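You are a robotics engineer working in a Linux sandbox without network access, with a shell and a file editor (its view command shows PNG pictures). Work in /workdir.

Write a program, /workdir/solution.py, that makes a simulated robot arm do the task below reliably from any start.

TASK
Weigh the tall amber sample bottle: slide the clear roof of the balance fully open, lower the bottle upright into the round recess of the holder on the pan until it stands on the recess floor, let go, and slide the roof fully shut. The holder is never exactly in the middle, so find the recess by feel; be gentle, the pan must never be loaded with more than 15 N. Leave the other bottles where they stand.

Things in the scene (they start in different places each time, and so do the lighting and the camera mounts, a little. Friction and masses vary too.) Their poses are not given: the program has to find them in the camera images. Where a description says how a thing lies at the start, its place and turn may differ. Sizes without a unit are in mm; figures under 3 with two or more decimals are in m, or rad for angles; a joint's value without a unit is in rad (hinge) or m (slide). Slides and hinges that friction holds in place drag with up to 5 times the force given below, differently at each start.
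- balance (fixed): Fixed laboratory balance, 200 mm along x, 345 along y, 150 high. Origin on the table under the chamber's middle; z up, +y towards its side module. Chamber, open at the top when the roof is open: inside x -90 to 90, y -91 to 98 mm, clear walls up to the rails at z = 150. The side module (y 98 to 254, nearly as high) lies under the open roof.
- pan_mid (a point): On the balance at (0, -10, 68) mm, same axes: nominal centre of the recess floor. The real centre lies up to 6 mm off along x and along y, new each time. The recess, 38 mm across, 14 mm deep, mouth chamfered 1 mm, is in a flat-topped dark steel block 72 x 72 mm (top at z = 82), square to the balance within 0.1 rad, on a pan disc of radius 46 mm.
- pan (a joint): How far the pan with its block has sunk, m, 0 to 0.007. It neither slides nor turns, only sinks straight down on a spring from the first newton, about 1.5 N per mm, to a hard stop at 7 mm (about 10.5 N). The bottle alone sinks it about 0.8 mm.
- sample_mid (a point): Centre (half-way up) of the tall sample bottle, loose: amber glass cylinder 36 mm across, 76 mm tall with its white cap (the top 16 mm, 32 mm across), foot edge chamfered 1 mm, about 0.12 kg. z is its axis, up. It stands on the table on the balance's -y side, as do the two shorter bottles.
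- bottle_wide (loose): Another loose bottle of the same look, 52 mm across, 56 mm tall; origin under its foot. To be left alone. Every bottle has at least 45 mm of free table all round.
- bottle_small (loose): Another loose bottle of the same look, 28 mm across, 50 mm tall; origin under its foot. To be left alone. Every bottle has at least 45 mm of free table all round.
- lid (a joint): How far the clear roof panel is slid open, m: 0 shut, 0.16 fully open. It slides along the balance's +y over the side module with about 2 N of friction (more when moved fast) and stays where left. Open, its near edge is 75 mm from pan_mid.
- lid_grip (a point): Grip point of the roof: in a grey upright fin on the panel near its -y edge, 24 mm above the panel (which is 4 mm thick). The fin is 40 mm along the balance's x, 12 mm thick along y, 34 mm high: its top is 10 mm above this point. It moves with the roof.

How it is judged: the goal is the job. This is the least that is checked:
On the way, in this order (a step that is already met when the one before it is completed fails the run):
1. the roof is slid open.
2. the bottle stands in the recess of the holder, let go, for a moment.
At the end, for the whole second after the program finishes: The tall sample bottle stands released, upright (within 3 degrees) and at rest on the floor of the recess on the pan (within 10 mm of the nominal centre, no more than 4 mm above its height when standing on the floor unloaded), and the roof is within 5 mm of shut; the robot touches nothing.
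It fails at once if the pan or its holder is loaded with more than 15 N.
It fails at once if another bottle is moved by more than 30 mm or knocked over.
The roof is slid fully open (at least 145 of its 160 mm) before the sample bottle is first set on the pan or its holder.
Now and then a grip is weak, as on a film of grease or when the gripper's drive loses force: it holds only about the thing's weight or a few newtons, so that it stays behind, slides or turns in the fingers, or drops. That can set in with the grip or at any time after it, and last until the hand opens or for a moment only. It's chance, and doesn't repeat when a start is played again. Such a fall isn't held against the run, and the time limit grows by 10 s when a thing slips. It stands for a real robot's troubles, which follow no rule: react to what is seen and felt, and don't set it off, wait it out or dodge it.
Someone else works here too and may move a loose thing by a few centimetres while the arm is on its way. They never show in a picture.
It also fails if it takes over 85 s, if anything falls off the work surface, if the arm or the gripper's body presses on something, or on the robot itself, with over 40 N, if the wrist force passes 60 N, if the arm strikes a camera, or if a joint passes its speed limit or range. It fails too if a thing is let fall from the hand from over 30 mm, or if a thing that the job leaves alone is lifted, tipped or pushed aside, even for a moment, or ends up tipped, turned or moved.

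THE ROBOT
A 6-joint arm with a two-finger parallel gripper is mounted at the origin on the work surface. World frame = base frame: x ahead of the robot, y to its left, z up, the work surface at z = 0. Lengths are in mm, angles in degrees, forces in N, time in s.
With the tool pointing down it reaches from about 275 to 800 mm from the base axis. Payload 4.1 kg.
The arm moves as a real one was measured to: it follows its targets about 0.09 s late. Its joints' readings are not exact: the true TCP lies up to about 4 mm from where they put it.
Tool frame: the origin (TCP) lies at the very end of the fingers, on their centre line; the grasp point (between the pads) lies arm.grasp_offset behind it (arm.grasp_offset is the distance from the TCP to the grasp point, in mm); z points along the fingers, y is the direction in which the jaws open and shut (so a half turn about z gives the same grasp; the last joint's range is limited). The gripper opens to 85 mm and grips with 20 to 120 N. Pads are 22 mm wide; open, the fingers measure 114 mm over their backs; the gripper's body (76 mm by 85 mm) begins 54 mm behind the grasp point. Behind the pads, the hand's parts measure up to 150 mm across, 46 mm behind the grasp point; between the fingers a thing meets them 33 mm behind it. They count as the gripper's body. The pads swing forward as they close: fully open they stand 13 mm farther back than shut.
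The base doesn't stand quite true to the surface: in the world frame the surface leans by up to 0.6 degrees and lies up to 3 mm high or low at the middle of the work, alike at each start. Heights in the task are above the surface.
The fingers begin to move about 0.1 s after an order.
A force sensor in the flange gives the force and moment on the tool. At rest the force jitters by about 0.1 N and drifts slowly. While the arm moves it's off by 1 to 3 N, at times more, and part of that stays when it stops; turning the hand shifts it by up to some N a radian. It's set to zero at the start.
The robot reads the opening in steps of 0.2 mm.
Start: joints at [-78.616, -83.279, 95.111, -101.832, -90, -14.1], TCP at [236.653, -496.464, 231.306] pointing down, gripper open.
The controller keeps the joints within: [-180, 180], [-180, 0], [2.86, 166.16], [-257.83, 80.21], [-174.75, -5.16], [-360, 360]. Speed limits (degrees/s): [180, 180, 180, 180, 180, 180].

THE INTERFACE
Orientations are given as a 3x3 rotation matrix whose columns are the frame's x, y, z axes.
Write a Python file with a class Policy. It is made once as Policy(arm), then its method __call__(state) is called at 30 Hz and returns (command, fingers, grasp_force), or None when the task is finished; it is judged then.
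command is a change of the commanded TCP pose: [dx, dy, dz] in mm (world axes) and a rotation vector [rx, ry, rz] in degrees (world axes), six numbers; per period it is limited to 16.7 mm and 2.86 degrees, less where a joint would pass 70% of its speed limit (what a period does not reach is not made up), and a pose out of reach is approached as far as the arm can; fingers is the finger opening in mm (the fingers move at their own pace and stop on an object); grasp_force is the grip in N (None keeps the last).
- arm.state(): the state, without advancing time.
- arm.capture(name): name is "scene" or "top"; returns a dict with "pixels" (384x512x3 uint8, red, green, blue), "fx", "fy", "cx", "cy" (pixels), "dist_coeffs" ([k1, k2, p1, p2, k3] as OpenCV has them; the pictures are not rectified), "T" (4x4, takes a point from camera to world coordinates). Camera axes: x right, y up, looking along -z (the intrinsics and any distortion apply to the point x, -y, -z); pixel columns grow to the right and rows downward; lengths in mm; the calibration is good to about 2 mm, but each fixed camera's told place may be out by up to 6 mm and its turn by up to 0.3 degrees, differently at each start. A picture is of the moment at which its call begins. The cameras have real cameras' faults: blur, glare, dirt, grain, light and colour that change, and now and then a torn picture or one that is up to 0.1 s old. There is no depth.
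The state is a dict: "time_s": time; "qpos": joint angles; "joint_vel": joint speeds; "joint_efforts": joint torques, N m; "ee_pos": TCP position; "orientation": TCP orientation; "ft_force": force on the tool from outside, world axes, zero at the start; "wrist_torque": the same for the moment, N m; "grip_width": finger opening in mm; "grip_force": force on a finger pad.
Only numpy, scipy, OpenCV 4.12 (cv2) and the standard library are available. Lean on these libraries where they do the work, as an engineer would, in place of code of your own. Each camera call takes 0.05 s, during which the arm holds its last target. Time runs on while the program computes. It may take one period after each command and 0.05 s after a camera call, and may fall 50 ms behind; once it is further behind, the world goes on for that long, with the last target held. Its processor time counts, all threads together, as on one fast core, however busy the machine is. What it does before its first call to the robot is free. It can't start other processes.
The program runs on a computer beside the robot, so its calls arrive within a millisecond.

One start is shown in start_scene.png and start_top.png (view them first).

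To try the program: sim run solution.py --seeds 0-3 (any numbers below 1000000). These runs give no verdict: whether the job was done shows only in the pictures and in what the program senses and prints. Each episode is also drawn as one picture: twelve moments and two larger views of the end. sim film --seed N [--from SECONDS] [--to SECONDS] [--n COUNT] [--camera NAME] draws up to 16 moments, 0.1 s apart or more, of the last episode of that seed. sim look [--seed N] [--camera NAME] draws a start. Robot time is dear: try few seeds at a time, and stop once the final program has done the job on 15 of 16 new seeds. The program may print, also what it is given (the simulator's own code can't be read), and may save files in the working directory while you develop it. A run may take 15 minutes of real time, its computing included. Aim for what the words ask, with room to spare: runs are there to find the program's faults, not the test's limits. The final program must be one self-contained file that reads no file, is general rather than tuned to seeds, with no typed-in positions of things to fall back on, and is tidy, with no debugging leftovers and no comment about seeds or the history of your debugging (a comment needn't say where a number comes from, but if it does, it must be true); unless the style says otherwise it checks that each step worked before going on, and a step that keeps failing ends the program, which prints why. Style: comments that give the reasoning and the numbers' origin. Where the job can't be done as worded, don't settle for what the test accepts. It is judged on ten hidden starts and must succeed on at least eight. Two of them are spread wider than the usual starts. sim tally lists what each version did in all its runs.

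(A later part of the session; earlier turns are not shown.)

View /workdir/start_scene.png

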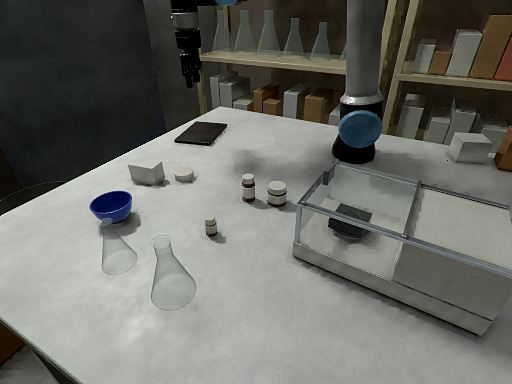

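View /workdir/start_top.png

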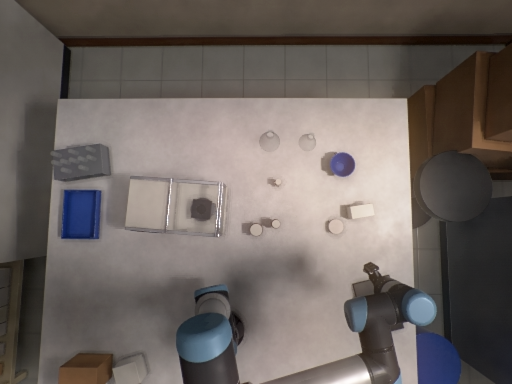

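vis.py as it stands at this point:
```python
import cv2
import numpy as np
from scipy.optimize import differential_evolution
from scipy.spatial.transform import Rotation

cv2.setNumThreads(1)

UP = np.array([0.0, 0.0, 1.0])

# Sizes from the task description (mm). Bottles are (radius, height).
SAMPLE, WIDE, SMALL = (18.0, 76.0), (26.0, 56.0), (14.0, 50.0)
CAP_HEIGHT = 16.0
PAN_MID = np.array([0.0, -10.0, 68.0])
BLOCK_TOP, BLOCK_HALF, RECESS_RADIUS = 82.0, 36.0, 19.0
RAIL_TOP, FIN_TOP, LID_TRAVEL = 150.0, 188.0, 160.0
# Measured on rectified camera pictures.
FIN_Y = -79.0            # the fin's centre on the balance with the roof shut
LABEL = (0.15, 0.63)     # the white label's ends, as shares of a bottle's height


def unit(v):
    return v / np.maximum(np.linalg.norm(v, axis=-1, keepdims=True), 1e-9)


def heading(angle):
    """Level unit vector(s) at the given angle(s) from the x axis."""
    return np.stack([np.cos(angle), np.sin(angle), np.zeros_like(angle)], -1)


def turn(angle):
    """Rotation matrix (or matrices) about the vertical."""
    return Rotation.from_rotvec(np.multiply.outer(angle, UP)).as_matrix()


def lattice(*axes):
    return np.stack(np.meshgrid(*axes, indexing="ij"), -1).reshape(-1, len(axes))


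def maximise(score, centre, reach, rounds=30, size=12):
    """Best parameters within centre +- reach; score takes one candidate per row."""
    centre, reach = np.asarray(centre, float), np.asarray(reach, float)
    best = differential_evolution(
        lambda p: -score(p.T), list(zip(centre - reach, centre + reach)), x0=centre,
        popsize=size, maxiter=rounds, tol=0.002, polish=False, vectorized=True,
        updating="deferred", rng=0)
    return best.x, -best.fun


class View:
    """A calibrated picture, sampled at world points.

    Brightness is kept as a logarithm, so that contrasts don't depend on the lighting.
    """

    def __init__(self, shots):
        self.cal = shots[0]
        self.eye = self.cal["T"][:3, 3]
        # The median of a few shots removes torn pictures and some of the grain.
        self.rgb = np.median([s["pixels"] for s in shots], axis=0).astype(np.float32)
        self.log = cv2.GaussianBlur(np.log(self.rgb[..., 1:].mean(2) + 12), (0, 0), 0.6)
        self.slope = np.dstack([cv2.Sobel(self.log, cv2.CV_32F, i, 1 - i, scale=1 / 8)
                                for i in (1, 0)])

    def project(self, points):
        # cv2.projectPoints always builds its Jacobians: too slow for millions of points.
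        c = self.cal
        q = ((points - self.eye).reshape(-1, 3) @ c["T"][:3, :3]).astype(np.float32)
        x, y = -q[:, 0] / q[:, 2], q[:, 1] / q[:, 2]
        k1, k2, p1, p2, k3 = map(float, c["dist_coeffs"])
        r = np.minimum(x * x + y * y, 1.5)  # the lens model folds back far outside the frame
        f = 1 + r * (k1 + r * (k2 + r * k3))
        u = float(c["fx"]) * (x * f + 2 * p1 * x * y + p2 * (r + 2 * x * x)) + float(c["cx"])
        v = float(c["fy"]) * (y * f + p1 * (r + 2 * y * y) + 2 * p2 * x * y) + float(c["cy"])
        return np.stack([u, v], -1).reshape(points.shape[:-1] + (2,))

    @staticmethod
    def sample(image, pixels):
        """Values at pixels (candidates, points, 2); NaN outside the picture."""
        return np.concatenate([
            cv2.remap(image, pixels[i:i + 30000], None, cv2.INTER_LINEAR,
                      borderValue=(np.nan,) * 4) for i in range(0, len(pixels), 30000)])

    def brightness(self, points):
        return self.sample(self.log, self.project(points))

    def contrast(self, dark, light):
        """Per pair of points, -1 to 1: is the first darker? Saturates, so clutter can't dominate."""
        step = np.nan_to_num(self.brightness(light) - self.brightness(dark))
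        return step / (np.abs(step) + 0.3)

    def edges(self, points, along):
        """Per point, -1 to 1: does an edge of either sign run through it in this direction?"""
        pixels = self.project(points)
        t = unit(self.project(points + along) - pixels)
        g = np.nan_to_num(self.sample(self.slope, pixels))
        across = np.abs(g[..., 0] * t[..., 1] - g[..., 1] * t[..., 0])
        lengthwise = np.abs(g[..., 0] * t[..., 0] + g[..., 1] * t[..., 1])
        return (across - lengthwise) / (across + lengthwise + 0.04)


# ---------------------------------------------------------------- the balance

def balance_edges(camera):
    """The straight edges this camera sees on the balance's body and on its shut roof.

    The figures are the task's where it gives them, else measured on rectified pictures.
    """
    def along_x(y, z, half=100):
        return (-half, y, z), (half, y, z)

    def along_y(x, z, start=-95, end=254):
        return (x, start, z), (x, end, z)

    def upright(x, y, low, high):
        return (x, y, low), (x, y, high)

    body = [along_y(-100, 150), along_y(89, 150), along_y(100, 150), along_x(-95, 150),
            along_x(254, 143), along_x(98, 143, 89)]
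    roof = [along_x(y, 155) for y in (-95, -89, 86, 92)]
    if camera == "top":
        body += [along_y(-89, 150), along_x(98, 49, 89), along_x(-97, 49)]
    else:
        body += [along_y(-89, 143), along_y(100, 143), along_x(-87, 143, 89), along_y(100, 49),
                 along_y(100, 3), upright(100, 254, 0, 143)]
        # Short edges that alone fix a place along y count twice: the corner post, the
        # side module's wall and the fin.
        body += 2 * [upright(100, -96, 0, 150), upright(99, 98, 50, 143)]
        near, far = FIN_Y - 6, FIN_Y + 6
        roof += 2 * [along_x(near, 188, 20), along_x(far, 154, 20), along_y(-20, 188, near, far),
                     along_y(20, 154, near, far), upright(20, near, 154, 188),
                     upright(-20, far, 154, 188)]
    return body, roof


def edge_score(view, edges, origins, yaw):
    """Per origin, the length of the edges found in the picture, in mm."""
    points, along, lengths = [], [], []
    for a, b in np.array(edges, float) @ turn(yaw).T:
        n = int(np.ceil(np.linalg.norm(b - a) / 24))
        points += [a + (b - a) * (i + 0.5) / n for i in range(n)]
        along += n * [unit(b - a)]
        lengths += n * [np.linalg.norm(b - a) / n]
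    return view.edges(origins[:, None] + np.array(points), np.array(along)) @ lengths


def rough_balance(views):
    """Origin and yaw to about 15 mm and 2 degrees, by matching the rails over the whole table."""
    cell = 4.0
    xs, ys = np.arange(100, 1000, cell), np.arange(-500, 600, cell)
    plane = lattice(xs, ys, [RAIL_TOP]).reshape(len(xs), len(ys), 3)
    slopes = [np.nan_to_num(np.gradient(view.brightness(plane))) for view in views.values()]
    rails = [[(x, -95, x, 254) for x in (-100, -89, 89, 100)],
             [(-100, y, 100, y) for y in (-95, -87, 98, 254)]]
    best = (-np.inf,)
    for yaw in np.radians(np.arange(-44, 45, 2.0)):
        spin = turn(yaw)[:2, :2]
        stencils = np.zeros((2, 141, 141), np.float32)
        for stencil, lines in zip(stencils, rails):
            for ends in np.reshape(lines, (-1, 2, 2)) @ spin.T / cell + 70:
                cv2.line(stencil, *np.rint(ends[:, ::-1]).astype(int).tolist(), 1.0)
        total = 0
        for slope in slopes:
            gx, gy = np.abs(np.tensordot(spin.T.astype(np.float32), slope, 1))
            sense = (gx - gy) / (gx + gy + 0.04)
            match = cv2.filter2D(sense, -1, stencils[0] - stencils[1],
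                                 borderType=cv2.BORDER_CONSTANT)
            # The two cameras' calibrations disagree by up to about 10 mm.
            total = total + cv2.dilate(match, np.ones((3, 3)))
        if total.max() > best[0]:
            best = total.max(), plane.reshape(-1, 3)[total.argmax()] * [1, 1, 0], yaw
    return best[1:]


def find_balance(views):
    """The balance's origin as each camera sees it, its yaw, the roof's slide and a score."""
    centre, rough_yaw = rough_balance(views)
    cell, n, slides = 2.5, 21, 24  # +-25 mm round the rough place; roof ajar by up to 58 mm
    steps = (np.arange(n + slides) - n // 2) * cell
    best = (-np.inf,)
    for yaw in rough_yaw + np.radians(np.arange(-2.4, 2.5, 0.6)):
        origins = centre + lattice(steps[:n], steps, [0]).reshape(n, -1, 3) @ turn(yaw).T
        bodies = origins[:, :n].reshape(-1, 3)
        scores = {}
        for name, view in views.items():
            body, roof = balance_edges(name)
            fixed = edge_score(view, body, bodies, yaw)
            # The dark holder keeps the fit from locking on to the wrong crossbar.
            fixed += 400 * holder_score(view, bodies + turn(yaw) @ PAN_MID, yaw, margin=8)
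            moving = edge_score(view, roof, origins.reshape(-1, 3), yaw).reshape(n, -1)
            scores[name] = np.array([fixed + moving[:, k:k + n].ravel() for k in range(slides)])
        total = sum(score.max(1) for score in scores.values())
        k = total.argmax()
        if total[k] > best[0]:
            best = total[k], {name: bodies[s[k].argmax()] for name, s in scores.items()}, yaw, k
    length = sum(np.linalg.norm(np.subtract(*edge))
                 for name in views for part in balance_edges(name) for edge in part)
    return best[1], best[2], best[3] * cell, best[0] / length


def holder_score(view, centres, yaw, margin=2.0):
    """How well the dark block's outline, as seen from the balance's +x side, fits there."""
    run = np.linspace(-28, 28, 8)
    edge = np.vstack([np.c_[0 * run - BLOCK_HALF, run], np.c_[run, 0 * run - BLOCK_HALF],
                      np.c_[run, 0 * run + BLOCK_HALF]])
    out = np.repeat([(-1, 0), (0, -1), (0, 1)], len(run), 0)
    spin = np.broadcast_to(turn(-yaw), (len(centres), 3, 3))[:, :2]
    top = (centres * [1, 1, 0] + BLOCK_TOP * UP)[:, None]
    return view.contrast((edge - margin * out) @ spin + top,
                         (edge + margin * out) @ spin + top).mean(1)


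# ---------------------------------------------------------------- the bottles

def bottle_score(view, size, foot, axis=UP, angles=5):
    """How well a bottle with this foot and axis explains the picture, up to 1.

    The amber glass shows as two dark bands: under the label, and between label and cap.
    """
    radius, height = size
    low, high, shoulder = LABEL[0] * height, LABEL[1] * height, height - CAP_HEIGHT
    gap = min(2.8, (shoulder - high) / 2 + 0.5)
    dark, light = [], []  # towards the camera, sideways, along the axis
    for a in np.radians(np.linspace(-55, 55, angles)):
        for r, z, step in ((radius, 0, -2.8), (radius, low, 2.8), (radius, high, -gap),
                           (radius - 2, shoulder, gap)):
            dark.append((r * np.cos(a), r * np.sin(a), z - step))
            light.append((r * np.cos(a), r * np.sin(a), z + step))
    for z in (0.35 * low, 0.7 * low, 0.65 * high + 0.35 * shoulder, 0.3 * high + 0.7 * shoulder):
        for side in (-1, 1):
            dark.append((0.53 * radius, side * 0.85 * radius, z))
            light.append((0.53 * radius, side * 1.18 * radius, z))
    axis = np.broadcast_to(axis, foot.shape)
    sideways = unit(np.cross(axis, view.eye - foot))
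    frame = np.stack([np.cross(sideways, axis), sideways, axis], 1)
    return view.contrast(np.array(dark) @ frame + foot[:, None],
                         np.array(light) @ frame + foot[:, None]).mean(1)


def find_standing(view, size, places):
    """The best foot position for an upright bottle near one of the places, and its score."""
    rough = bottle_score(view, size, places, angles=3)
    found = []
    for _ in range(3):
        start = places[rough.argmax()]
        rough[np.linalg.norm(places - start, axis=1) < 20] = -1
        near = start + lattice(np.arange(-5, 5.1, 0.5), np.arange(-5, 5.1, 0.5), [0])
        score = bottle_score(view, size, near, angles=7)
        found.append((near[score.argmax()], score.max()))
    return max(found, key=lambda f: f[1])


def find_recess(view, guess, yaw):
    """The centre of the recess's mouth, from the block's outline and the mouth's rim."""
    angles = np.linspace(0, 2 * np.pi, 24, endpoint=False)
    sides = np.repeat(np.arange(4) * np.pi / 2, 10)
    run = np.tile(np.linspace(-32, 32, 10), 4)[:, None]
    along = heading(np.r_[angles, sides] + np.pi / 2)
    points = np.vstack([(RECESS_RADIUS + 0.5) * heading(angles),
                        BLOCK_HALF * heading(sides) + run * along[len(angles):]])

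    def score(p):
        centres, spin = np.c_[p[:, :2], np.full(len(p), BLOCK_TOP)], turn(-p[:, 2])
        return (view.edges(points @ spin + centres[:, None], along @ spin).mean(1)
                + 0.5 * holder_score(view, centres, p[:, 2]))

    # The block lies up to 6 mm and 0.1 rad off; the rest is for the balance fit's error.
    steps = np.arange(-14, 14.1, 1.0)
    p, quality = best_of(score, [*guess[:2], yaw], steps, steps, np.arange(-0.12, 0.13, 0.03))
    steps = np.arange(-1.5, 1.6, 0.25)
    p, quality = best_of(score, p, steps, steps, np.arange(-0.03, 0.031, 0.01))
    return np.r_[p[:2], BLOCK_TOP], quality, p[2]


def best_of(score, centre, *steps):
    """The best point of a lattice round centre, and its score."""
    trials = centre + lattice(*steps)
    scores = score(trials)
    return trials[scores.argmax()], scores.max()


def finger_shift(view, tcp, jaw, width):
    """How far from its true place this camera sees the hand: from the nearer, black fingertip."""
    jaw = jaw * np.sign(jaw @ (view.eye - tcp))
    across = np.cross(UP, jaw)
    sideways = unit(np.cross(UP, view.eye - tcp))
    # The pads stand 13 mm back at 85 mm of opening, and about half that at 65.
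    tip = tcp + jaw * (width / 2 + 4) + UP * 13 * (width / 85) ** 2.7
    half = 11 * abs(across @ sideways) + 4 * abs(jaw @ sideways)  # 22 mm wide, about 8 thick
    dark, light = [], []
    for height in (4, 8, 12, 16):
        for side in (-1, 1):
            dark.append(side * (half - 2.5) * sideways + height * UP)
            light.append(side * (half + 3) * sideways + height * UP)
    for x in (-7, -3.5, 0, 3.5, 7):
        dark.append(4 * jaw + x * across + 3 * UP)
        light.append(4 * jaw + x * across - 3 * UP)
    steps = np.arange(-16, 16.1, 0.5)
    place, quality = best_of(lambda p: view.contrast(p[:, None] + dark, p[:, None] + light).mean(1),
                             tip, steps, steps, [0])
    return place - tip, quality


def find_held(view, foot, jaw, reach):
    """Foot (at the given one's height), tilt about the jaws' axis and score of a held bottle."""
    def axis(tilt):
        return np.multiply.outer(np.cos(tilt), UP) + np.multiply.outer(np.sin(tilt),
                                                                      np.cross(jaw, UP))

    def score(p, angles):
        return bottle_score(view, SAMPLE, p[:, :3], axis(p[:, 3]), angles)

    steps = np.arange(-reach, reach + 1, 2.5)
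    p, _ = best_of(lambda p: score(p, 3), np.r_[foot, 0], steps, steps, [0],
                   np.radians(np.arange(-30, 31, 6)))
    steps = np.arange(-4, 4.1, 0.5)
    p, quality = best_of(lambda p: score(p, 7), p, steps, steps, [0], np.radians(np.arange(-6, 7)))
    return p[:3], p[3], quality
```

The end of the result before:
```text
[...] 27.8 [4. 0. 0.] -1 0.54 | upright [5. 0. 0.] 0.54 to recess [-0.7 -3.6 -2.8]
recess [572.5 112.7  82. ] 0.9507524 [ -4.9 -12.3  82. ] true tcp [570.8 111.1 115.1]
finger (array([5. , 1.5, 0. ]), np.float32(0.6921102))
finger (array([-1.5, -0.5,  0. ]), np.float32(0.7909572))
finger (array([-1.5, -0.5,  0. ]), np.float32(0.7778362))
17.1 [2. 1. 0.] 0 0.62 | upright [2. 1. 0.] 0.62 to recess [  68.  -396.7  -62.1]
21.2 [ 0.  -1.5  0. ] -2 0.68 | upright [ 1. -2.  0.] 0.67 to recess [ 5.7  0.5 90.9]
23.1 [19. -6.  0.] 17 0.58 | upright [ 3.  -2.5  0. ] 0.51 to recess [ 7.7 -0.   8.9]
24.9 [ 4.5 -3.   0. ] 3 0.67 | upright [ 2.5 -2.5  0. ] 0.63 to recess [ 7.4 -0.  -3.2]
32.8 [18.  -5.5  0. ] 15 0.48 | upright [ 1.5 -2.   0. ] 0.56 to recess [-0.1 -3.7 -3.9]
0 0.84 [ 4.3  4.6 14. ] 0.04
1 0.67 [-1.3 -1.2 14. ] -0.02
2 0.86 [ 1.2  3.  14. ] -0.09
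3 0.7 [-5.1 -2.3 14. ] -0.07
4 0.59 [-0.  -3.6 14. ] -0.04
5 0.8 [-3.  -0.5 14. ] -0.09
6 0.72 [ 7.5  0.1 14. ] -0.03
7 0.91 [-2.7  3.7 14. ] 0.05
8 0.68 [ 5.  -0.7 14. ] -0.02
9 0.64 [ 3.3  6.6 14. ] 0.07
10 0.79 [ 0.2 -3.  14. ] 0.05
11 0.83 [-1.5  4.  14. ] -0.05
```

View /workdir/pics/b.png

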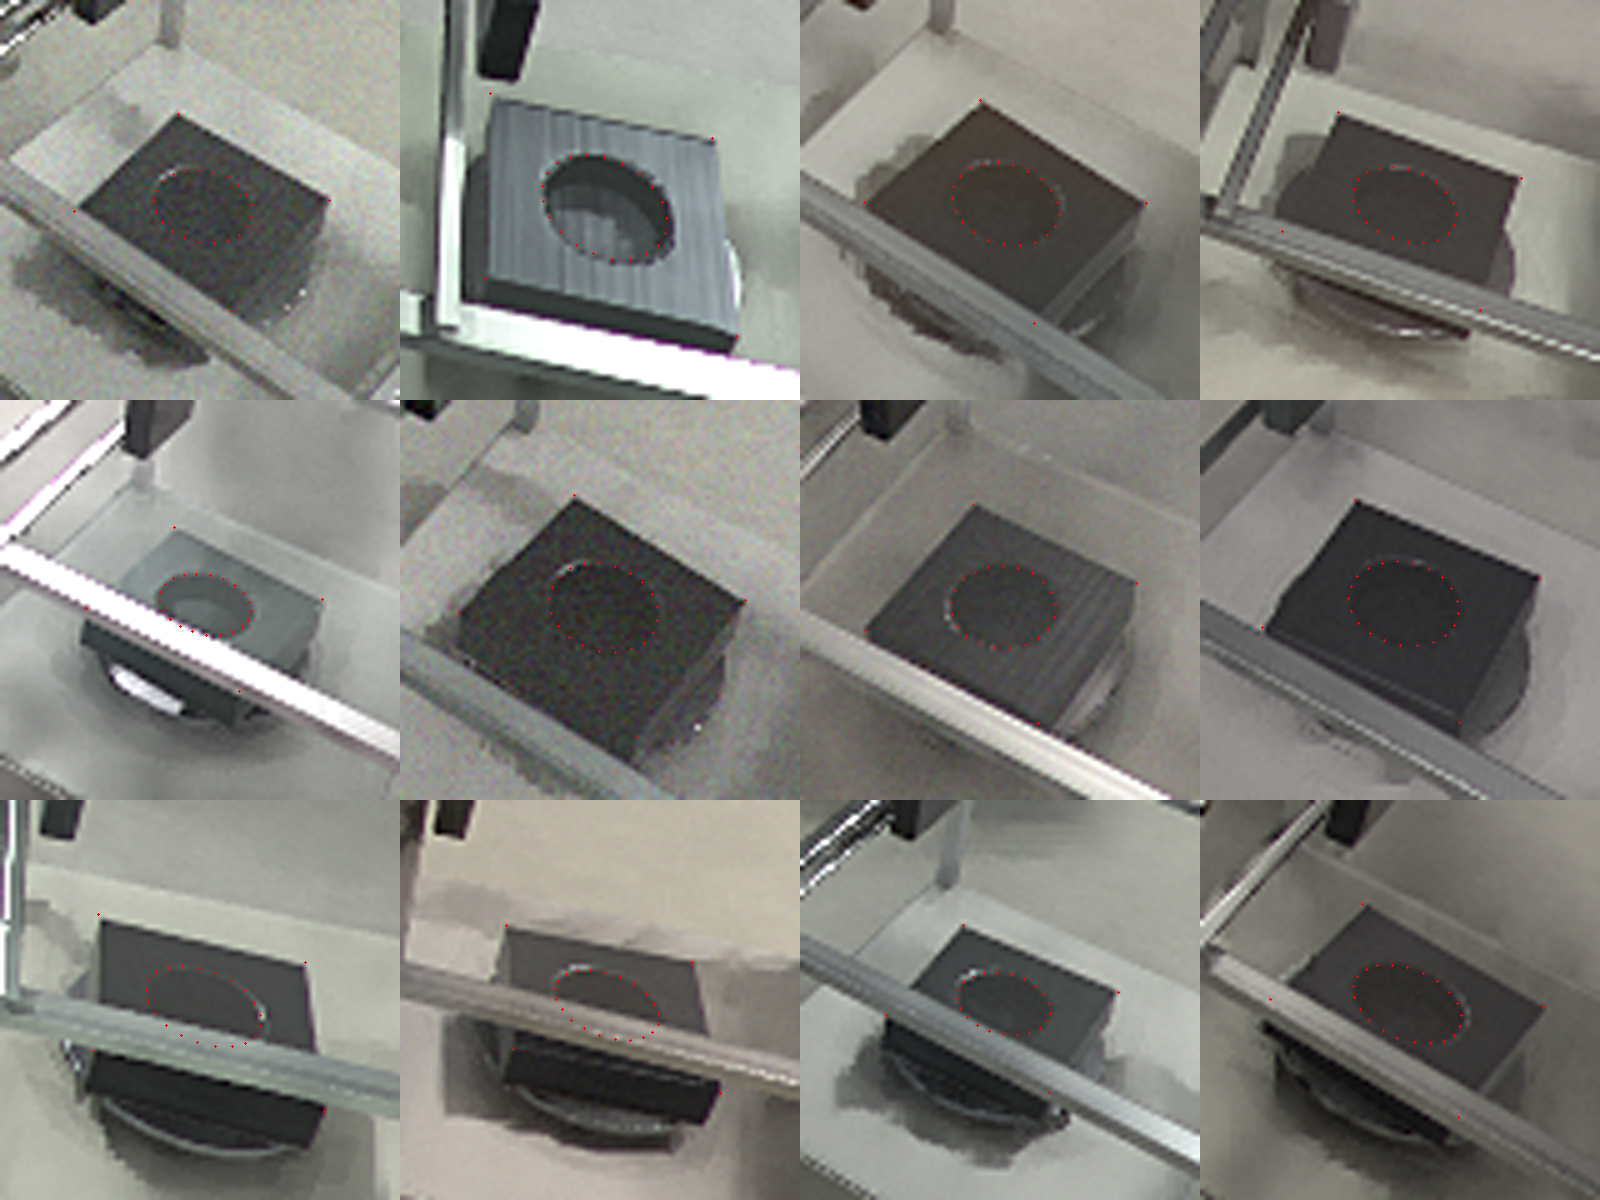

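```bash
cd /workdir; python3 - <<'E'
s=open('vis.py').read()
# drop the unused optimiser, move best_of up, add a sub-step refinement
a=s.index('def maximise');b=s.index('class View')
s=s[:a]+'''def best_of(score, centre, *steps):
    """The best point of a lattice round centre, and its score; score takes a candidate per row."""
    trials = centre + lattice(*steps)
    scores = score(trials)
    return trials[scores.argmax()], scores.max()


def middle_of(score, centre, *steps):
    """As best_of, but the middle of the peak: saturating scores have flat tops."""
    trials = centre + lattice(*steps)
    scores = score(trials)
    return np.average(trials, 0, np.exp((scores - scores.max()) / 0.015)), scores.max()


def span(reach, step):
    return np.arange(-reach, reach + step / 2, step)


'''+s[b:]
s=s.replace("from scipy.optimize import differential_evolution\n","")
s=s[:s.index('# ---------------------------------------------------------------- the bottles')].rstrip()+'''


def find_recess(view, guess, yaw):
    """The centre of the recess's mouth, from the block's outline and the mouth's rim."""
    angles = np.linspace(0, 2 * np.pi, 24, endpoint=False)
    sides = np.repeat(np.arange(4) * np.pi / 2, 10)
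    run = np.tile(np.linspace(-32, 32, 10), 4)[:, None]
    along = heading(np.r_[angles, sides] + np.pi / 2)
    points = np.vstack([(RECESS_RADIUS + 0.5) * heading(angles),
                        BLOCK_HALF * heading(sides) + run * along[len(angles):]])

    def score(p):
        centres, spin = np.c_[p[:, :2], np.full(len(p), BLOCK_TOP)], turn(-p[:, 2])
        return (view.edges(points @ spin + centres[:, None], along @ spin).mean(1)
                + 0.5 * holder_score(view, centres, p[:, 2]))

    # The block lies up to 6 mm and 0.1 rad off; the rest is for the balance fit's error.
    p, _ = best_of(score, [*guess[:2], yaw], span(15, 1.25), span(15, 1.25), span(0.12, 0.04))
    p, quality = middle_of(score, p, span(2, 0.4), span(2, 0.4), span(0.03, 0.01))
    return np.r_[p[:2], BLOCK_TOP], quality


# ---------------------------------------------------------------- bottles and fingers

def bottle_score(view, size, foot, axis=UP, angles=5, on_table=True):
    """How well a bottle with this foot and axis explains the picture, up to 1.

    The amber glass shows as two dark bands: under the label, and between label and cap.
    They are darker than the table; elsewhere the outline may have either sign.
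    """
    radius, height = size
    low, high, shoulder = LABEL[0] * height, LABEL[1] * height, height - CAP_HEIGHT
    gap = min(2.8, (shoulder - high) / 2 + 0.5)
    pairs = []  # dark and light point: towards the camera, sideways, along the axis
    rings = [(radius, low, 2.8), (radius, high, -gap), (radius - 2, shoulder, gap)]
    for r, z, step in rings + [(radius, 0, -2.8)] * on_table:
        for a in np.radians(np.linspace(-55, 55, angles)):
            pairs.append([(r * np.cos(a), r * np.sin(a), z + s) for s in (-step, step)])
    signed = len(pairs)
    heights = [0.35 * low, 0.7 * low, 0.65 * high + 0.35 * shoulder, 0.3 * high + 0.7 * shoulder]
    for z in heights if on_table else np.linspace(0.5 * low, 0.8 * high, 6):
        for side in (-1, 1):
            pairs.append([(0.53 * radius, side * k * radius, z) for k in (0.85, 1.15)])
    axis = np.broadcast_to(axis, foot.shape)
    sideways = unit(np.cross(axis, view.eye - foot))
    frame = np.stack([np.cross(sideways, axis), sideways, axis], 1)
    contrast = view.contrast(*(p @ frame + foot[:, None] for p in np.swapaxes(pairs, 0, 1)))
    if not on_table:
        contrast[:, signed:] = np.abs(contrast[:, signed:])
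    return contrast.mean(1)


def find_upright(view, size, places, on_table=True):
    """The best foot position for an upright bottle near one of the places, and its score."""
    rough = bottle_score(view, size, places, angles=3, on_table=on_table)
    found = []
    for _ in range(3):
        start = places[rough.argmax()]
        rough[np.linalg.norm(places - start, axis=1) < 20] = -1
        found.append(middle_of(lambda p: bottle_score(view, size, p, angles=7, on_table=on_table),
                               start, span(5, 0.5), span(5, 0.5), [0]))
    return max(found, key=lambda f: f[1])


def around(point, reach):
    return point + lattice(span(reach, 3), span(reach, 3), [0])


def finger_shift(view, tcp, jaw, width):
    """How far from its true place this camera sees the hand: from the nearer, black fingertip."""
    jaw = jaw * np.sign(jaw @ (view.eye - tcp))
    across = np.cross(UP, jaw)
    sideways = unit(np.cross(UP, view.eye - tcp))
    # The pads stand 13 mm back at 85 mm of opening; they swing on an arc, hence the power.
    tip = tcp + jaw * (width / 2 + 4) + UP * 13 * (width / 85) ** 2.7
    half = 11 * abs(across @ sideways) + 4 * abs(jaw @ sideways)  # 22 mm wide, about 8 thick
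    pairs = [[side * (half + s) * sideways + height * UP for s in (-2, 2.5)]
             for height in (4, 8, 12, 16) for side in (-1, 1)]
    pairs += [[4 * jaw + x * across + s * UP for s in (2.5, -2.5)] for x in span(7, 3.5)]
    dark, light = np.swapaxes(pairs, 0, 1)

    def score(p):
        return view.contrast(p[:, None] + dark, p[:, None] + light).mean(1)

    place, _ = best_of(score, tip, span(18, 1), span(18, 1), [0])
    place, quality = middle_of(score, place, span(4, 0.5), span(4, 0.5), [0])
    return place - tip, quality
'''
s=s.replace("np.arange(-2.4, 2.5, 0.6)","span(2.4, 0.6)").replace("np.arange(-44, 45, 2.0)","span(44, 2.0)")
open('vis.py','w').write(s)
E
cat > mot.py <<'E'


# ---------------------------------------------------------------- the arm

RATE = 30.0
TRAVEL_Z = 228.0    # clears the fin (188), and the rails with a bottle that has slid 30 mm
HOVER_Z = 102.0     # fingertips 30 mm over the sample bottle's cap
GRASP_Z = 35.0      # 25 mm of pad on the glass, and the cap 10 mm short of the palm
FIN_Z = 165.0       # fingertips half-way up the fin, 10 mm clear of the roof
FIN_OPENING, BOTTLE_OPENING, RELEASE_OPENING = 50.0, 62.0, 48.0
FIN_THICKNESS = 12.0
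PRELOAD = 4.5       # N; sinks the pan 3 mm, more than the two 1 mm chamfers, and is far from 15 N
FOOT_LEVER = 0.29   # m from the force sensor to the held bottle's foot (measured moment / force)
SEEN = 0.5          # bottle scores seen: 0.65 to 0.8 for a bottle, up to 0.45 for anything else


class Failed(Exception):
    """A step keeps failing; the program ends and prints why."""


class Slipped(Exception):
    """The bottle is no longer in the hand as it was taken."""


class Hand:
    """Motion primitives. They are generators that yield one command per period."""

    def __init__(self, arm):
        self.arm = arm
        self.state = arm.state()
        self.pos = np.array(self.state["ee_pos"], float)
        self.rot = Rotation.from_matrix(self.state["orientation"])
        self.fingers, self.grip = 85.0, 60.0
        self.zero_force, self.zero_moment = np.zeros(3), np.zeros(3)
        self.held_width = None  # while set, any change of the opening raises Slipped

    @property
    def force(self):
        return self.state["ft_force"] - self.zero_force

    @property
    def side_force(self):
        """Level force on the bottle's foot, from the moment: much quieter than the force."""
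        return np.cross(UP, self.state["wrist_torque"] - self.zero_moment) / FOOT_LEVER

    @property
    def jaw(self):
        return self.rot.as_matrix()[:, 1]

    def look(self, camera="scene"):
        return View([self.arm.capture(camera) for _ in range(3)])

    def pointing_down(self, jaw_angle):
        """Fingers down and jaws along this angle, by the shorter of the two turns."""
        y = heading(jaw_angle)
        y = y if y @ self.jaw >= 0 else -y
        return Rotation.from_matrix(np.column_stack([np.cross(y, -UP), y, -UP]))

    def step(self, pos=None, rot=None):
        pos = self.pos if pos is None else pos
        rot = self.rot if rot is None else rot
        command = np.r_[pos - self.pos, (rot * self.rot.inv()).as_rotvec(degrees=True)]
        self.pos, self.rot = pos, rot
        yield command, self.fingers, self.grip
        if self.held_width and abs(self.state["grip_width"] - self.held_width) > 2:
            raise Slipped("the fingers' opening changed")

    def wait(self, seconds):
        for _ in range(round(seconds * RATE)):
            yield from self.step()

    def settle(self):
        """Come to rest in free air and take the force sensor's zero, which wanders."""
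        yield from self.wait(0.17)
        readings = []
        for _ in range(5):
            yield from self.step()
            readings.append((self.state["ft_force"], self.state["wrist_torque"]))
        self.zero_force, self.zero_moment = np.mean(readings, 0)
        if np.linalg.norm(self.state["ee_pos"] - self.pos) > 3:  # cut short at the edge of reach
            self.pos = np.array(self.state["ee_pos"])

    def move(self, goal, rot=None, speed=350.0, limit=20.0):
        """A smooth straight move at this peak speed. False if the force changed by limit first."""
        start, start_rot, start_force = self.pos, self.rot, self.state["ft_force"]
        swing = np.zeros(3) if rot is None else (rot * start_rot.inv()).as_rotvec()
        distance = np.linalg.norm(goal - start)
        # A half cosine peaks at pi/2 of its mean speed. The caps are 80 deg/s (the controller
        # allows 86) and 1 m/s^2.
        seconds = max(np.pi / 2 * distance / speed, np.pi / 2 * np.linalg.norm(swing) / 1.4,
                      np.pi * np.sqrt(distance / 2000), 0.1)
        for s in (1 - np.cos(np.linspace(0, np.pi, int(seconds * RATE) + 2)[1:])) / 2:
            yield from self.step(start + s * (goal - start),
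                                 Rotation.from_rotvec(s * swing) * start_rot)
            if np.linalg.norm(self.state["ft_force"] - start_force) > limit:
                yield from self.halt()
                return False
        return True

    def go(self, goal, rot=None, speed=350.0):
        """A move that should meet nothing."""
        if not (yield from self.move(goal, rot, speed)):
            raise Failed(f"the hand met something unexpected at {self.pos.round()}")

    def rise(self, z=TRAVEL_Z, speed=350.0):
        """Straight up (or down) to this height."""
        yield from self.go(level(self.pos, z), speed=speed)

    def halt(self):
        """Pull the target back to where the arm is: it runs 0.09 s behind and would push on."""
        back = self.state["ee_pos"] - self.pos
        yield from self.step(self.pos + unit(back) * min(np.linalg.norm(back), 16))

    def creep(self, direction, distance, speed, felt):
        """Move at an even speed until felt() holds; False if it doesn't within the distance."""
        for _ in range(int(np.ceil(distance / speed * RATE))):
            if felt():
                yield from self.halt()
                return True
            yield from self.step(self.pos + direction * speed / RATE)
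        return False

    def set_fingers(self, opening):
        """Open or close, and wait until the fingers have stopped."""
        self.fingers, self.held_width = opening, None
        yield from self.wait(0.3)
        for _ in range(20):
            before = self.state["grip_width"]
            yield from self.wait(0.07)
            if abs(self.state["grip_width"] - before) < 0.3:
                break


def level(point, z):
    return np.r_[point[:2], z]


# ---------------------------------------------------------------- the job

class Policy(Hand):
    def __init__(self, arm):
        super().__init__(arm)
        self.shift = np.zeros(3)  # where the scene camera sees the hand, less where it is
        self.steps = self.job()

    def __call__(self, state):
        self.state = state
        try:
            return next(self.steps, None)
        except Failed as why:
            self.report(f"giving up: {why}")
            return None

    def report(self, text):
        print(f"{self.state['time_s']:5.1f} s  {text}")

    def job(self):
        yield from self.survey()
        yield from self.open_roof()
        yield from self.load_bottle()
        yield from self.shut_roof()
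        self.report("done")

    def on_balance(self, *point):
        return self.origin + self.axes @ point

    def from_balance(self, points):
        return (points - self.origin) @ self.axes

    def survey(self):
        for _ in range(3):
            views = {name: self.look(name) for name in ("scene", "top")}
            origins, self.yaw, self.ajar, quality = find_balance(views)
            if quality > 0.25:  # true fits score 0.35 to 0.5
                break
            yield from self.wait(0.3)
        else:
            raise Failed("can't find the balance")
        self.origin, self.axes = origins["scene"], turn(self.yaw)
        self.eye = views["scene"].eye
        self.overview, self.overview_shift = views["top"], origins["top"] - origins["scene"]
        self.report(f"balance at {self.origin[:2].round()}, turned {np.degrees(self.yaw):.1f} deg,"
                    f" roof {self.ajar:.0f} mm ajar (score {quality:.2f})")
        table = lattice(np.arange(200, 820, 4.0), np.arange(-560, 300, 4.0), [0])
        reach = np.linalg.norm(table, axis=1)
        self.bottle_side = table[(reach > 275) & (reach < 820)
                                 & (self.from_balance(table)[:, 1] < -110)]
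        self.first_seen = find_upright(views["scene"], SAMPLE, self.bottle_side)[0]

    # ------------------------------------------------------------ the roof

    def push_roof(self, start, end):
        """Slide the fin from y = start to its end stop near y = end; the y felt there, or None.

        The jaws straddle the fin and one pad pushes it. Clamping it would turn every error in
        the balance's yaw into a side load on the rails.
        """
        sign = np.sign(end - start) or np.sign(end)
        ahead = sign * self.axes[:, 1]
        slack = (FIN_OPENING - FIN_THICKNESS) / 2
        self.fingers = FIN_OPENING
        yield from self.go(self.on_balance(0, start, TRAVEL_Z),
                           self.pointing_down(self.yaw + np.pi / 2), 450)
        yield from self.rise(FIN_TOP + 8)
        stop = None
        if (yield from self.move(self.on_balance(0, start, FIN_Z), speed=70, limit=8)):
            yield from self.settle()
            # Briskly to 14 mm short of the stop, further than the camera errs, then by feel.
            yield from self.move(self.on_balance(0, end + sign * (slack - 14), FIN_Z), speed=110,
                                 limit=30)
            yield from self.creep(ahead, 2, 14, lambda: -self.force @ ahead > 18)
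            # The roof drags with 2 to 10 N; the stop is what comes on top of that.
            drag = np.clip(-self.force @ ahead, 2, 12)
            if (yield from self.creep(ahead, 32, 14, lambda: -self.force @ ahead > drag + 7)):
                stop = (self.from_balance(self.state["ee_pos"])[1]
                        - sign * (self.state["grip_width"] - FIN_THICKNESS) / 2)
            yield from self.move(self.pos - 8 * ahead, limit=np.inf)
        yield from self.move(level(self.pos, TRAVEL_Z), limit=np.inf)
        return stop

    def see_slide(self):
        """How far open the scene camera sees the roof; the hand should be out of its way."""
        slides = np.arange(-5, LID_TRAVEL + 6, 2.5)
        origins = self.origin + np.outer(slides, self.axes[:, 1])
        scores = edge_score(self.look(), balance_edges("scene")[1], origins, self.yaw)
        return slides[scores.argmax()]

    def open_roof(self):
        slide = self.ajar
        for _ in range(3):
            stop = yield from self.push_roof(FIN_Y + slide, FIN_Y + LID_TRAVEL)
            if stop is not None and abs(stop - FIN_Y - LID_TRAVEL) < 15:
                self.open_stop = stop
                self.report(f"roof open, stop felt {stop - FIN_Y - LID_TRAVEL:+.1f} mm from seen")
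                return
            self.report("no end stop where the roof should be open")
            yield from self.go(self.on_balance(0, -200, TRAVEL_Z))
            yield from self.settle()
            slide = self.see_slide()
        raise Failed("the roof won't open")

    def shut_roof(self):
        start, shut = self.open_stop, self.open_stop - LID_TRAVEL
        for _ in range(3):
            stop = yield from self.push_roof(start, shut)
            # Pad and arm give a little at both stops, so a full stroke feels 160 mm or more.
            if stop is not None and stop < shut + 2:
                self.report(f"roof shut after {self.open_stop - stop:.1f} mm")
                yield from self.wait(0.2)
                return
            self.report("no end stop where the roof should be shut")
            yield from self.go(self.on_balance(0, -200, TRAVEL_Z))
            yield from self.settle()
            start = shut + self.see_slide()
        raise Failed("the roof won't shut")

    # ------------------------------------------------------------ fetching the bottle

    def load_bottle(self):
        self.recess = None
        foot = self.first_seen
        for _ in range(5):
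            try:
                if not (yield from self.pick(foot)):
                    foot = yield from self.search_table()
                    continue
                foot = self.home
                yield from self.carry()
                yield from self.place()
                return
            except Slipped as why:
                self.report(f"the bottle slipped: {why}")
                raise Failed("slip")
        raise Failed("can't get the bottle into the recess")

    def search_table(self):
        yield from self.rise()
        yield from self.settle()
        foot, quality = find_upright(self.look(), SAMPLE, self.bottle_side)
        if quality < SEEN:
            raise Failed("can't see the sample bottle")
        return foot

    def choose_jaw(self, view, foot):
        """The jaws' angle that keeps the hand clear of the neighbours.

        With room to spare they lie along the scene camera's line of sight, in which it judges
        least well: closing centres the bottle that way.
        """
        angles = np.radians(np.arange(0, 180, 5.0))
        frames = turn(-angles)

        def outline(lengths, widths):
            return foot + lattice(lengths, widths, [0]) @ frames

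        sight = unit(level(self.eye - foot, 0))
        cost = 1 - (heading(angles) @ sight) ** 2
        fingers = outline([-48, -34, 34, 48], [-12, 0, 12])
        for size in (WIDE, SMALL):
            other, quality = find_upright(view, size, around(foot, 130))
            if quality > SEEN - 0.05 and np.linalg.norm(other - foot) > 35:
                gap = np.linalg.norm(fingers - other, axis=2).min(1) - size[0]
                cost += (np.maximum(0, 28 - gap) / 8) ** 2
        # The knuckles, 150 mm across, come down below the balance's rails.
        local = self.from_balance(outline([-75, 0, 75], [-22, 22]))
        gap = np.maximum(np.abs(local[..., 0]) - 100, -97 - local[..., 1]).min(1)
        cost += (np.maximum(0, 28 - gap) / 6) ** 2
        # Other things show as edges in the first top picture; the bottle's own don't count.
        spots = outline([-60, -50, -40, 40, 50, 60], [-14, 0, 14]) + 40 * UP
        pixels = self.overview.project(spots + self.overview_shift)
        edge = np.linalg.norm(np.nan_to_num(View.sample(self.overview.slope, pixels)), axis=2)
        edge[np.linalg.norm((spots - self.first_seen)[..., :2], axis=2) < 32] = 0
        cost += 4 * np.minimum(edge / 0.15, 1).mean(1)
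        return angles[cost.argmin()]

    def pick(self, foot):
        """Take the bottle standing near foot; False if it isn't there or isn't gripped well."""
        self.fingers = BOTTLE_OPENING
        if self.pos[2] > HOVER_Z + 5:
            rot = self.pointing_down(self.choose_jaw(self.look(), foot))
            yield from self.go(level(foot - self.shift, TRAVEL_Z), rot, 450)
            yield from self.rise(HOVER_Z)
        # Someone may have moved it, so look again from close by until it is under the hand.
        for _ in range(4):
            yield from self.settle()
            view = self.look()
            if self.recess is None:
                self.recess, quality = find_recess(view, self.on_balance(*PAN_MID), self.yaw)
                self.report(f"recess seen {(self.from_balance(self.recess) - PAN_MID)[:2].round(1)}"
                            f" mm off the middle (score {quality:.2f})")
            seen, quality = find_upright(view, SAMPLE, around(foot, 75))
            if quality < SEEN - 0.1:
                return False
            shift, sure = finger_shift(view, self.state["ee_pos"], self.jaw,
                                       self.state["grip_width"])
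            if sure > 0.45:
                self.shift = shift
            moved, foot = np.linalg.norm(seen - foot), seen
            self.report(f"bottle at {foot[:2].round(1)} (score {quality:.2f}), hand seen"
                        f" {shift[:2].round(1)} mm off (score {sure:.2f})")
            rot = self.pointing_down(self.choose_jaw(view, foot)) if moved > 5 else None
            yield from self.go(level(foot - self.shift, HOVER_Z), rot)
            if moved <= 5:
                break
        if not (yield from self.move(level(self.pos, GRASP_Z), speed=90, limit=6)):
            self.report("touched something on the way down")
            yield from self.move(level(self.pos, HOVER_Z), limit=np.inf)
            return False
        self.home = foot
        yield from self.set_fingers(0)
        width = self.state["grip_width"]
        if not 32 < width < 37:  # the 36 mm bottle reads 34 with the pads pressed in
            self.report(f"bad grip, {width:.1f} mm wide")
            yield from self.set_fingers(BOTTLE_OPENING)
            return False
        self.held_width = width
        # Check that it comes along while it is still too low to fall over.
        before, _ = find_upright(self.look(), SAMPLE, around(foot, 12))
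        yield from self.rise(GRASP_Z + 18)
        yield from self.wait(0.25)
        view = self.look()
        after, _ = best_of(lambda p: bottle_score(view, SAMPLE, p, angles=7), before,
                           span(1.5, 0.75), span(1.5, 0.75), np.arange(-2, 23, 0.5))
        self.report(f"gripped {width:.1f} mm wide, bottle lifted {after[2]:.1f} of 18 mm")
        if after[2] < 12:
            raise Slipped("it stayed behind")
        return True

    def carry(self):
        """Bring the bottle over the recess."""
        # With the jaws at 45 degrees the knuckles miss the open roof's fin and the rails. Of
        # the two such turns, take the one that shows the camera more of the bottle.
        sight = self.eye - self.recess
        angle = min(self.yaw + np.radians([-45, 45]), key=lambda a: abs(heading(a) @ sight))
        yield from self.rise()
        yield from self.go(level(self.recess - self.shift, TRAVEL_Z), self.pointing_down(angle),
                           450)

    # ------------------------------------------------------------ into the recess

    def see_offset(self, z, reach=24):
        """The bottle's place less the recess's, if its foot is at height z, and the score."""
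        foot, quality = find_upright(self.look(), SAMPLE, around(level(self.recess, z), reach),
                                     on_table=False)
        return level(foot - self.recess, 0), quality

    def place(self):
        yield from self.settle()
        offset, quality = self.see_offset(self.pos[2] - GRASP_Z, 45)
        self.report(f"over the balance: offset {offset[:2].round(1)} (score {quality:.2f})")
        top = BLOCK_TOP + GRASP_Z
        if not (yield from self.move(level(self.pos - offset, top + 14), speed=200, limit=6)):
            raise Slipped("early touch")
        yield from self.settle()
        offset, quality = self.see_offset(self.pos[2] - GRASP_Z)
        self.report(f"over the holder: offset {offset[:2].round(1)} (score {quality:.2f})")
        yield from self.go(self.pos - offset)
        yield from self.settle()
        yield from self.find_by_feel(top)
        yield from self.let_go()

    def press(self):
        """Lower until the pan carries the preload, yielding sideways to the chamfers."""
        steady = 0
        for tick in range(int(5 * RATE)):
            load, side = self.force[2], self.side_force
            # Gains for 1.5 N/mm down and about 6 N/mm sideways, stable with the arm's lag.
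            down = np.clip(4 * (PRELOAD - load), -15, 15)
            excess = unit(side) * max(np.linalg.norm(side) - 0.4, 0)
            yield from self.step(self.pos + (1.2 * excess - down * UP) / RATE)
            if load > PRELOAD - 1:
                steady += 1 if np.linalg.norm(side) > 1.2 else 4
            else:
                steady = 0
            if steady >= 20 or self.pos[2] < PAN_MID[2] + GRASP_Z - 25:
                return

    def walled_in(self):
        """Whether the foot meets a wall within 4 mm both ways; if so it is left between them."""
        start, walls = self.pos, []
        for way in (self.jaw, -self.jaw):
            reach = 4 - (self.pos - start) @ way
            if not (yield from self.creep(way, reach, 8, lambda: -self.side_force @ way > 3.5)):
                yield from self.move(start)
                return False
            walls.append(self.pos)
        yield from self.move(np.mean(walls, 0))
        return True

    def seated(self, top):
        """Whether the bottle is on the recess's floor; top is the hand's height on the block."""
        deep = self.pos[2] < top - 10
        offset, quality = self.see_offset(PAN_MID[2] - PRELOAD / 1.5)
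        looks_deep = np.linalg.norm(offset) < 7
        self.report(f"pressed {top - self.pos[2]:.1f} mm below the block's top, seen"
                    f" {offset[:2].round(1)} mm from the floor's middle (score {quality:.2f})")
        if deep == looks_deep:
            return deep
        # The bottle may have slid in the fingers, or the picture misleads: feel for the walls.
        if not (yield from self.walled_in()):
            return False
        yield from self.press()
        return True

    def find_by_feel(self, top):
        """Press on the holder and slide in a spiral until the pan springs up round the foot."""
        yield from self.press()
        for _ in range(2):
            if (yield from self.seated(top)):
                return
            top = self.pos[2] + PRELOAD / 1.5
            # Now that the foot's height is known, the picture tells best where to start.
            offset, _ = self.see_offset(BLOCK_TOP - PRELOAD / 1.5)
            self.report(f"on the block, {offset[:2].round(1)} mm from the recess")
            centre = self.pos - offset
            # Turns 2.5 mm apart out to 8 mm: with the chamfers, 1.25 mm off is well in reach.
            angles = np.sqrt(np.linspace(0, 1, 240)) * 2 * np.pi * 8 / 2.5
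            path = list(centre + (2.5 * angles / (2 * np.pi))[:, None] * heading(angles))
            while path:
                gap = level(path[0] - self.pos, 0)
                if np.linalg.norm(gap) < 0.35:
                    path.pop(0)
                    continue
                yield from self.step(self.pos + unit(gap) * 10 / RATE)
                if self.force[2] < PRELOAD - 2.5 or np.linalg.norm(self.side_force) > 4:
                    yield from self.halt()
                    yield from self.press()
                    if (yield from self.seated(top)):
                        return
                    del path[:6]
        raise Failed("can't find the recess")

    def let_go(self):
        # Leave the pan with about the bottle's weight, so that it doesn't spring up.
        yield from self.move(self.pos + UP * (PRELOAD - 1.5) / 1.5)
        yield from self.set_fingers(RELEASE_OPENING)
        yield from self.wait(0.3)
        yield from self.rise(FIN_TOP, speed=150)
        yield from self.rise()
        offset, quality = self.see_offset(PAN_MID[2] - 1)
        self.report(f"let go, seen {offset[:2].round(1)} mm from the floor's middle"
                    f" (score {quality:.2f})")
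E
sed -i '/def note/d' dev.py
cat vis.py mot.py dev.py > try.py; sim run try.py --seeds 0-3
```

```text
seed 0: ran (32.01 s, 0.74 s of it while the program computed)
  peaks (forces smoothed over 0.04 s; joint_speed as a share of its limit): {'wrist_N': 19.53, 'joint_speed': 0.5}
  printed:
    LOG logs/221343_10430.pkl
      0.0 s  balance at [586.  37.], turned -13.6 deg, roof 18 mm ajar (score 0.43)
      8.8 s  roof open, stop felt +3.5 mm from seen
     11.4 s  recess seen [4.6 4.3] mm off the middle (score 1.15)
     11.4 s  bottle at [ 518.2 -208.3] (score 0.66), hand seen [-10.7  -7.4] mm off (score 0.79)
     14.3 s  gripped 33.8 mm wide, bottle lifted 19.5 of 18 mm
     17.3 s  over the balance: offset [4.7 3.5] (score 0.43)
     18.5 s  over the holder: offset [ 0.2 -0.3] (score 0.63)
     21.3 s  pressed 14.4 mm below the block's top, seen [-2.7 -1.1] mm from the floor's middle (score 0.65)
     23.6 s  let go, seen [-3.2 -1.2] mm from the floor's middle (score 0.67)
     30.5 s  roof shut after 161.3 mm
     30.7 s  done
seed 1: ran (33.77 s, 0.67 s of it while the program computed)
  peaks (forces smoothed over 0.04 s; joint_speed as a share of its limit): {'wrist_N': 14.94, 'joint_speed': 0.35}
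  printed:
    LOG logs/221343_10432.pkl
      0.0 s  balance at [652. 153.], turned 13.2 deg, roof 20 mm ajar (score 0.39)
      9.4 s  roof open, stop felt +5.5 mm from seen
     12.7 s  recess seen [-1.6 -1.1] mm off the middle (score 0.70)
     12.7 s  bottle at [ 427.9 -264.8] (score 0.74), hand seen [-0.2 -4.3] mm off (score 0.81)
     15.3 s  gripped 33.8 mm wide, bottle lifted 16.5 of 18 mm
     18.4 s  over the balance: offset [ 3.6 -2.3] (score 0.37)
     19.6 s  over the holder: offset [1.5 0.3] (score 0.63)
     21.3 s  pressed -1.4 mm below the block's top, seen [-16.7   2.3] mm from the floor's middle (score 0.62)
     21.3 s  on the block, [-4.6  0.8] mm from the recess
     23.1 s  pressed 16.3 mm below the block's top, seen [-3.8  0.7] mm from the floor's middle (score 0.58)
     25.4 s  let go, seen [-3.7  0.9] mm from the floor's middle (score 0.63)
     32.3 s  roof shut after 161.1 mm
     32.5 s  done
seed 2: ran (32.4 s, 0.75 s of it while the program computed)
  peaks (forces smoothed over 0.04 s; joint_speed as a share of its limit): {'wrist_N': 17.76, 'joint_speed': 0.56}; upsets: ['sample was moved 19 mm at 10.7 s']
  printed:
    LOG logs/221343_10433.pkl
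      0.0 s  balance at [628.  86.], turned -10.8 deg, roof 8 mm ajar (score 0.45)
      8.6 s  roof open, stop felt -3.2 mm from seen
     11.5 s  recess seen [1.2 3.1] mm off the middle (score 1.10)
     11.5 s  bottle at [ 468.3 -224.4] (score 0.76), hand seen [-1.1  5.2] mm off (score 0.82)
     12.4 s  bottle at [ 468.3 -224.4] (score 0.76), hand seen [-1.2  4.8] mm off (score 0.82)
     15.1 s  gripped 33.8 mm wide, bottle lifted 17.5 of 18 mm
     17.8 s  over the balance: offset [ 2.  -4.1] (score 0.56)
     19.1 s  over the holder: offset [-1.4  0.6] (score 0.65)
     21.7 s  pressed 13.4 mm below the block's top, seen [-4.4 -0.8] mm from the floor's middle (score 0.68)
     24.0 s  let go, seen [-3.9 -1.2] mm from the floor's middle (score 0.76)
     30.9 s  roof shut after 161.2 mm
     31.1 s  done
seed 3: ran (33.07 s, 0.62 s of it while the program computed)
  peaks (forces smoothed over 0.04 s; joint_speed as a share of its limit): {'wrist_N': 21.14, 'joint_speed': 0.43}; upsets: ['sample was moved 25 mm at 9.7 s']
  printed:
    LOG logs/221343_10435.pkl
      0.0 s  balance at [577. 125.], turned 2.6 deg, roof 28 mm ajar (score 0.47)
      8.3 s  roof open, stop felt -2.5 mm from seen
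     11.5 s  recess seen [-5.  -2.5] mm off the middle (score 0.95)
     11.5 s  bottle at [ 638.8 -285.1] (score 0.71), hand seen [-0.7 -0.1] mm off (score 0.77)
     12.8 s  bottle at [ 638.8 -285.1] (score 0.70), hand seen [-1.1 -0. ] mm off (score 0.79)
     15.4 s  gripped 33.8 mm wide, bottle lifted 15.5 of 18 mm
     18.3 s  over the balance: offset [ 5.4 -0.8] (score 0.53)
     19.5 s  over the holder: offset [-0.3 -0.6] (score 0.64)
     22.3 s  pressed 14.8 mm below the block's top, seen [-3.3 -0.1] mm from the floor's middle (score 0.64)
     24.6 s  let go, seen [-4.8 -0.2] mm from the floor's middle (score 0.76)
     31.6 s  roof shut after 161.3 mm
     31.8 s  done
seed 0 drawn, picture: /workdir/pics/film_18_0.png
seed 1 drawn, picture: /workdir/pics/film_18_1.png
seed 2 drawn, picture: /workdir/pics/film_18_2.png
seed 3 drawn, picture: /workdir/pics/film_18_3.png
4 run
```

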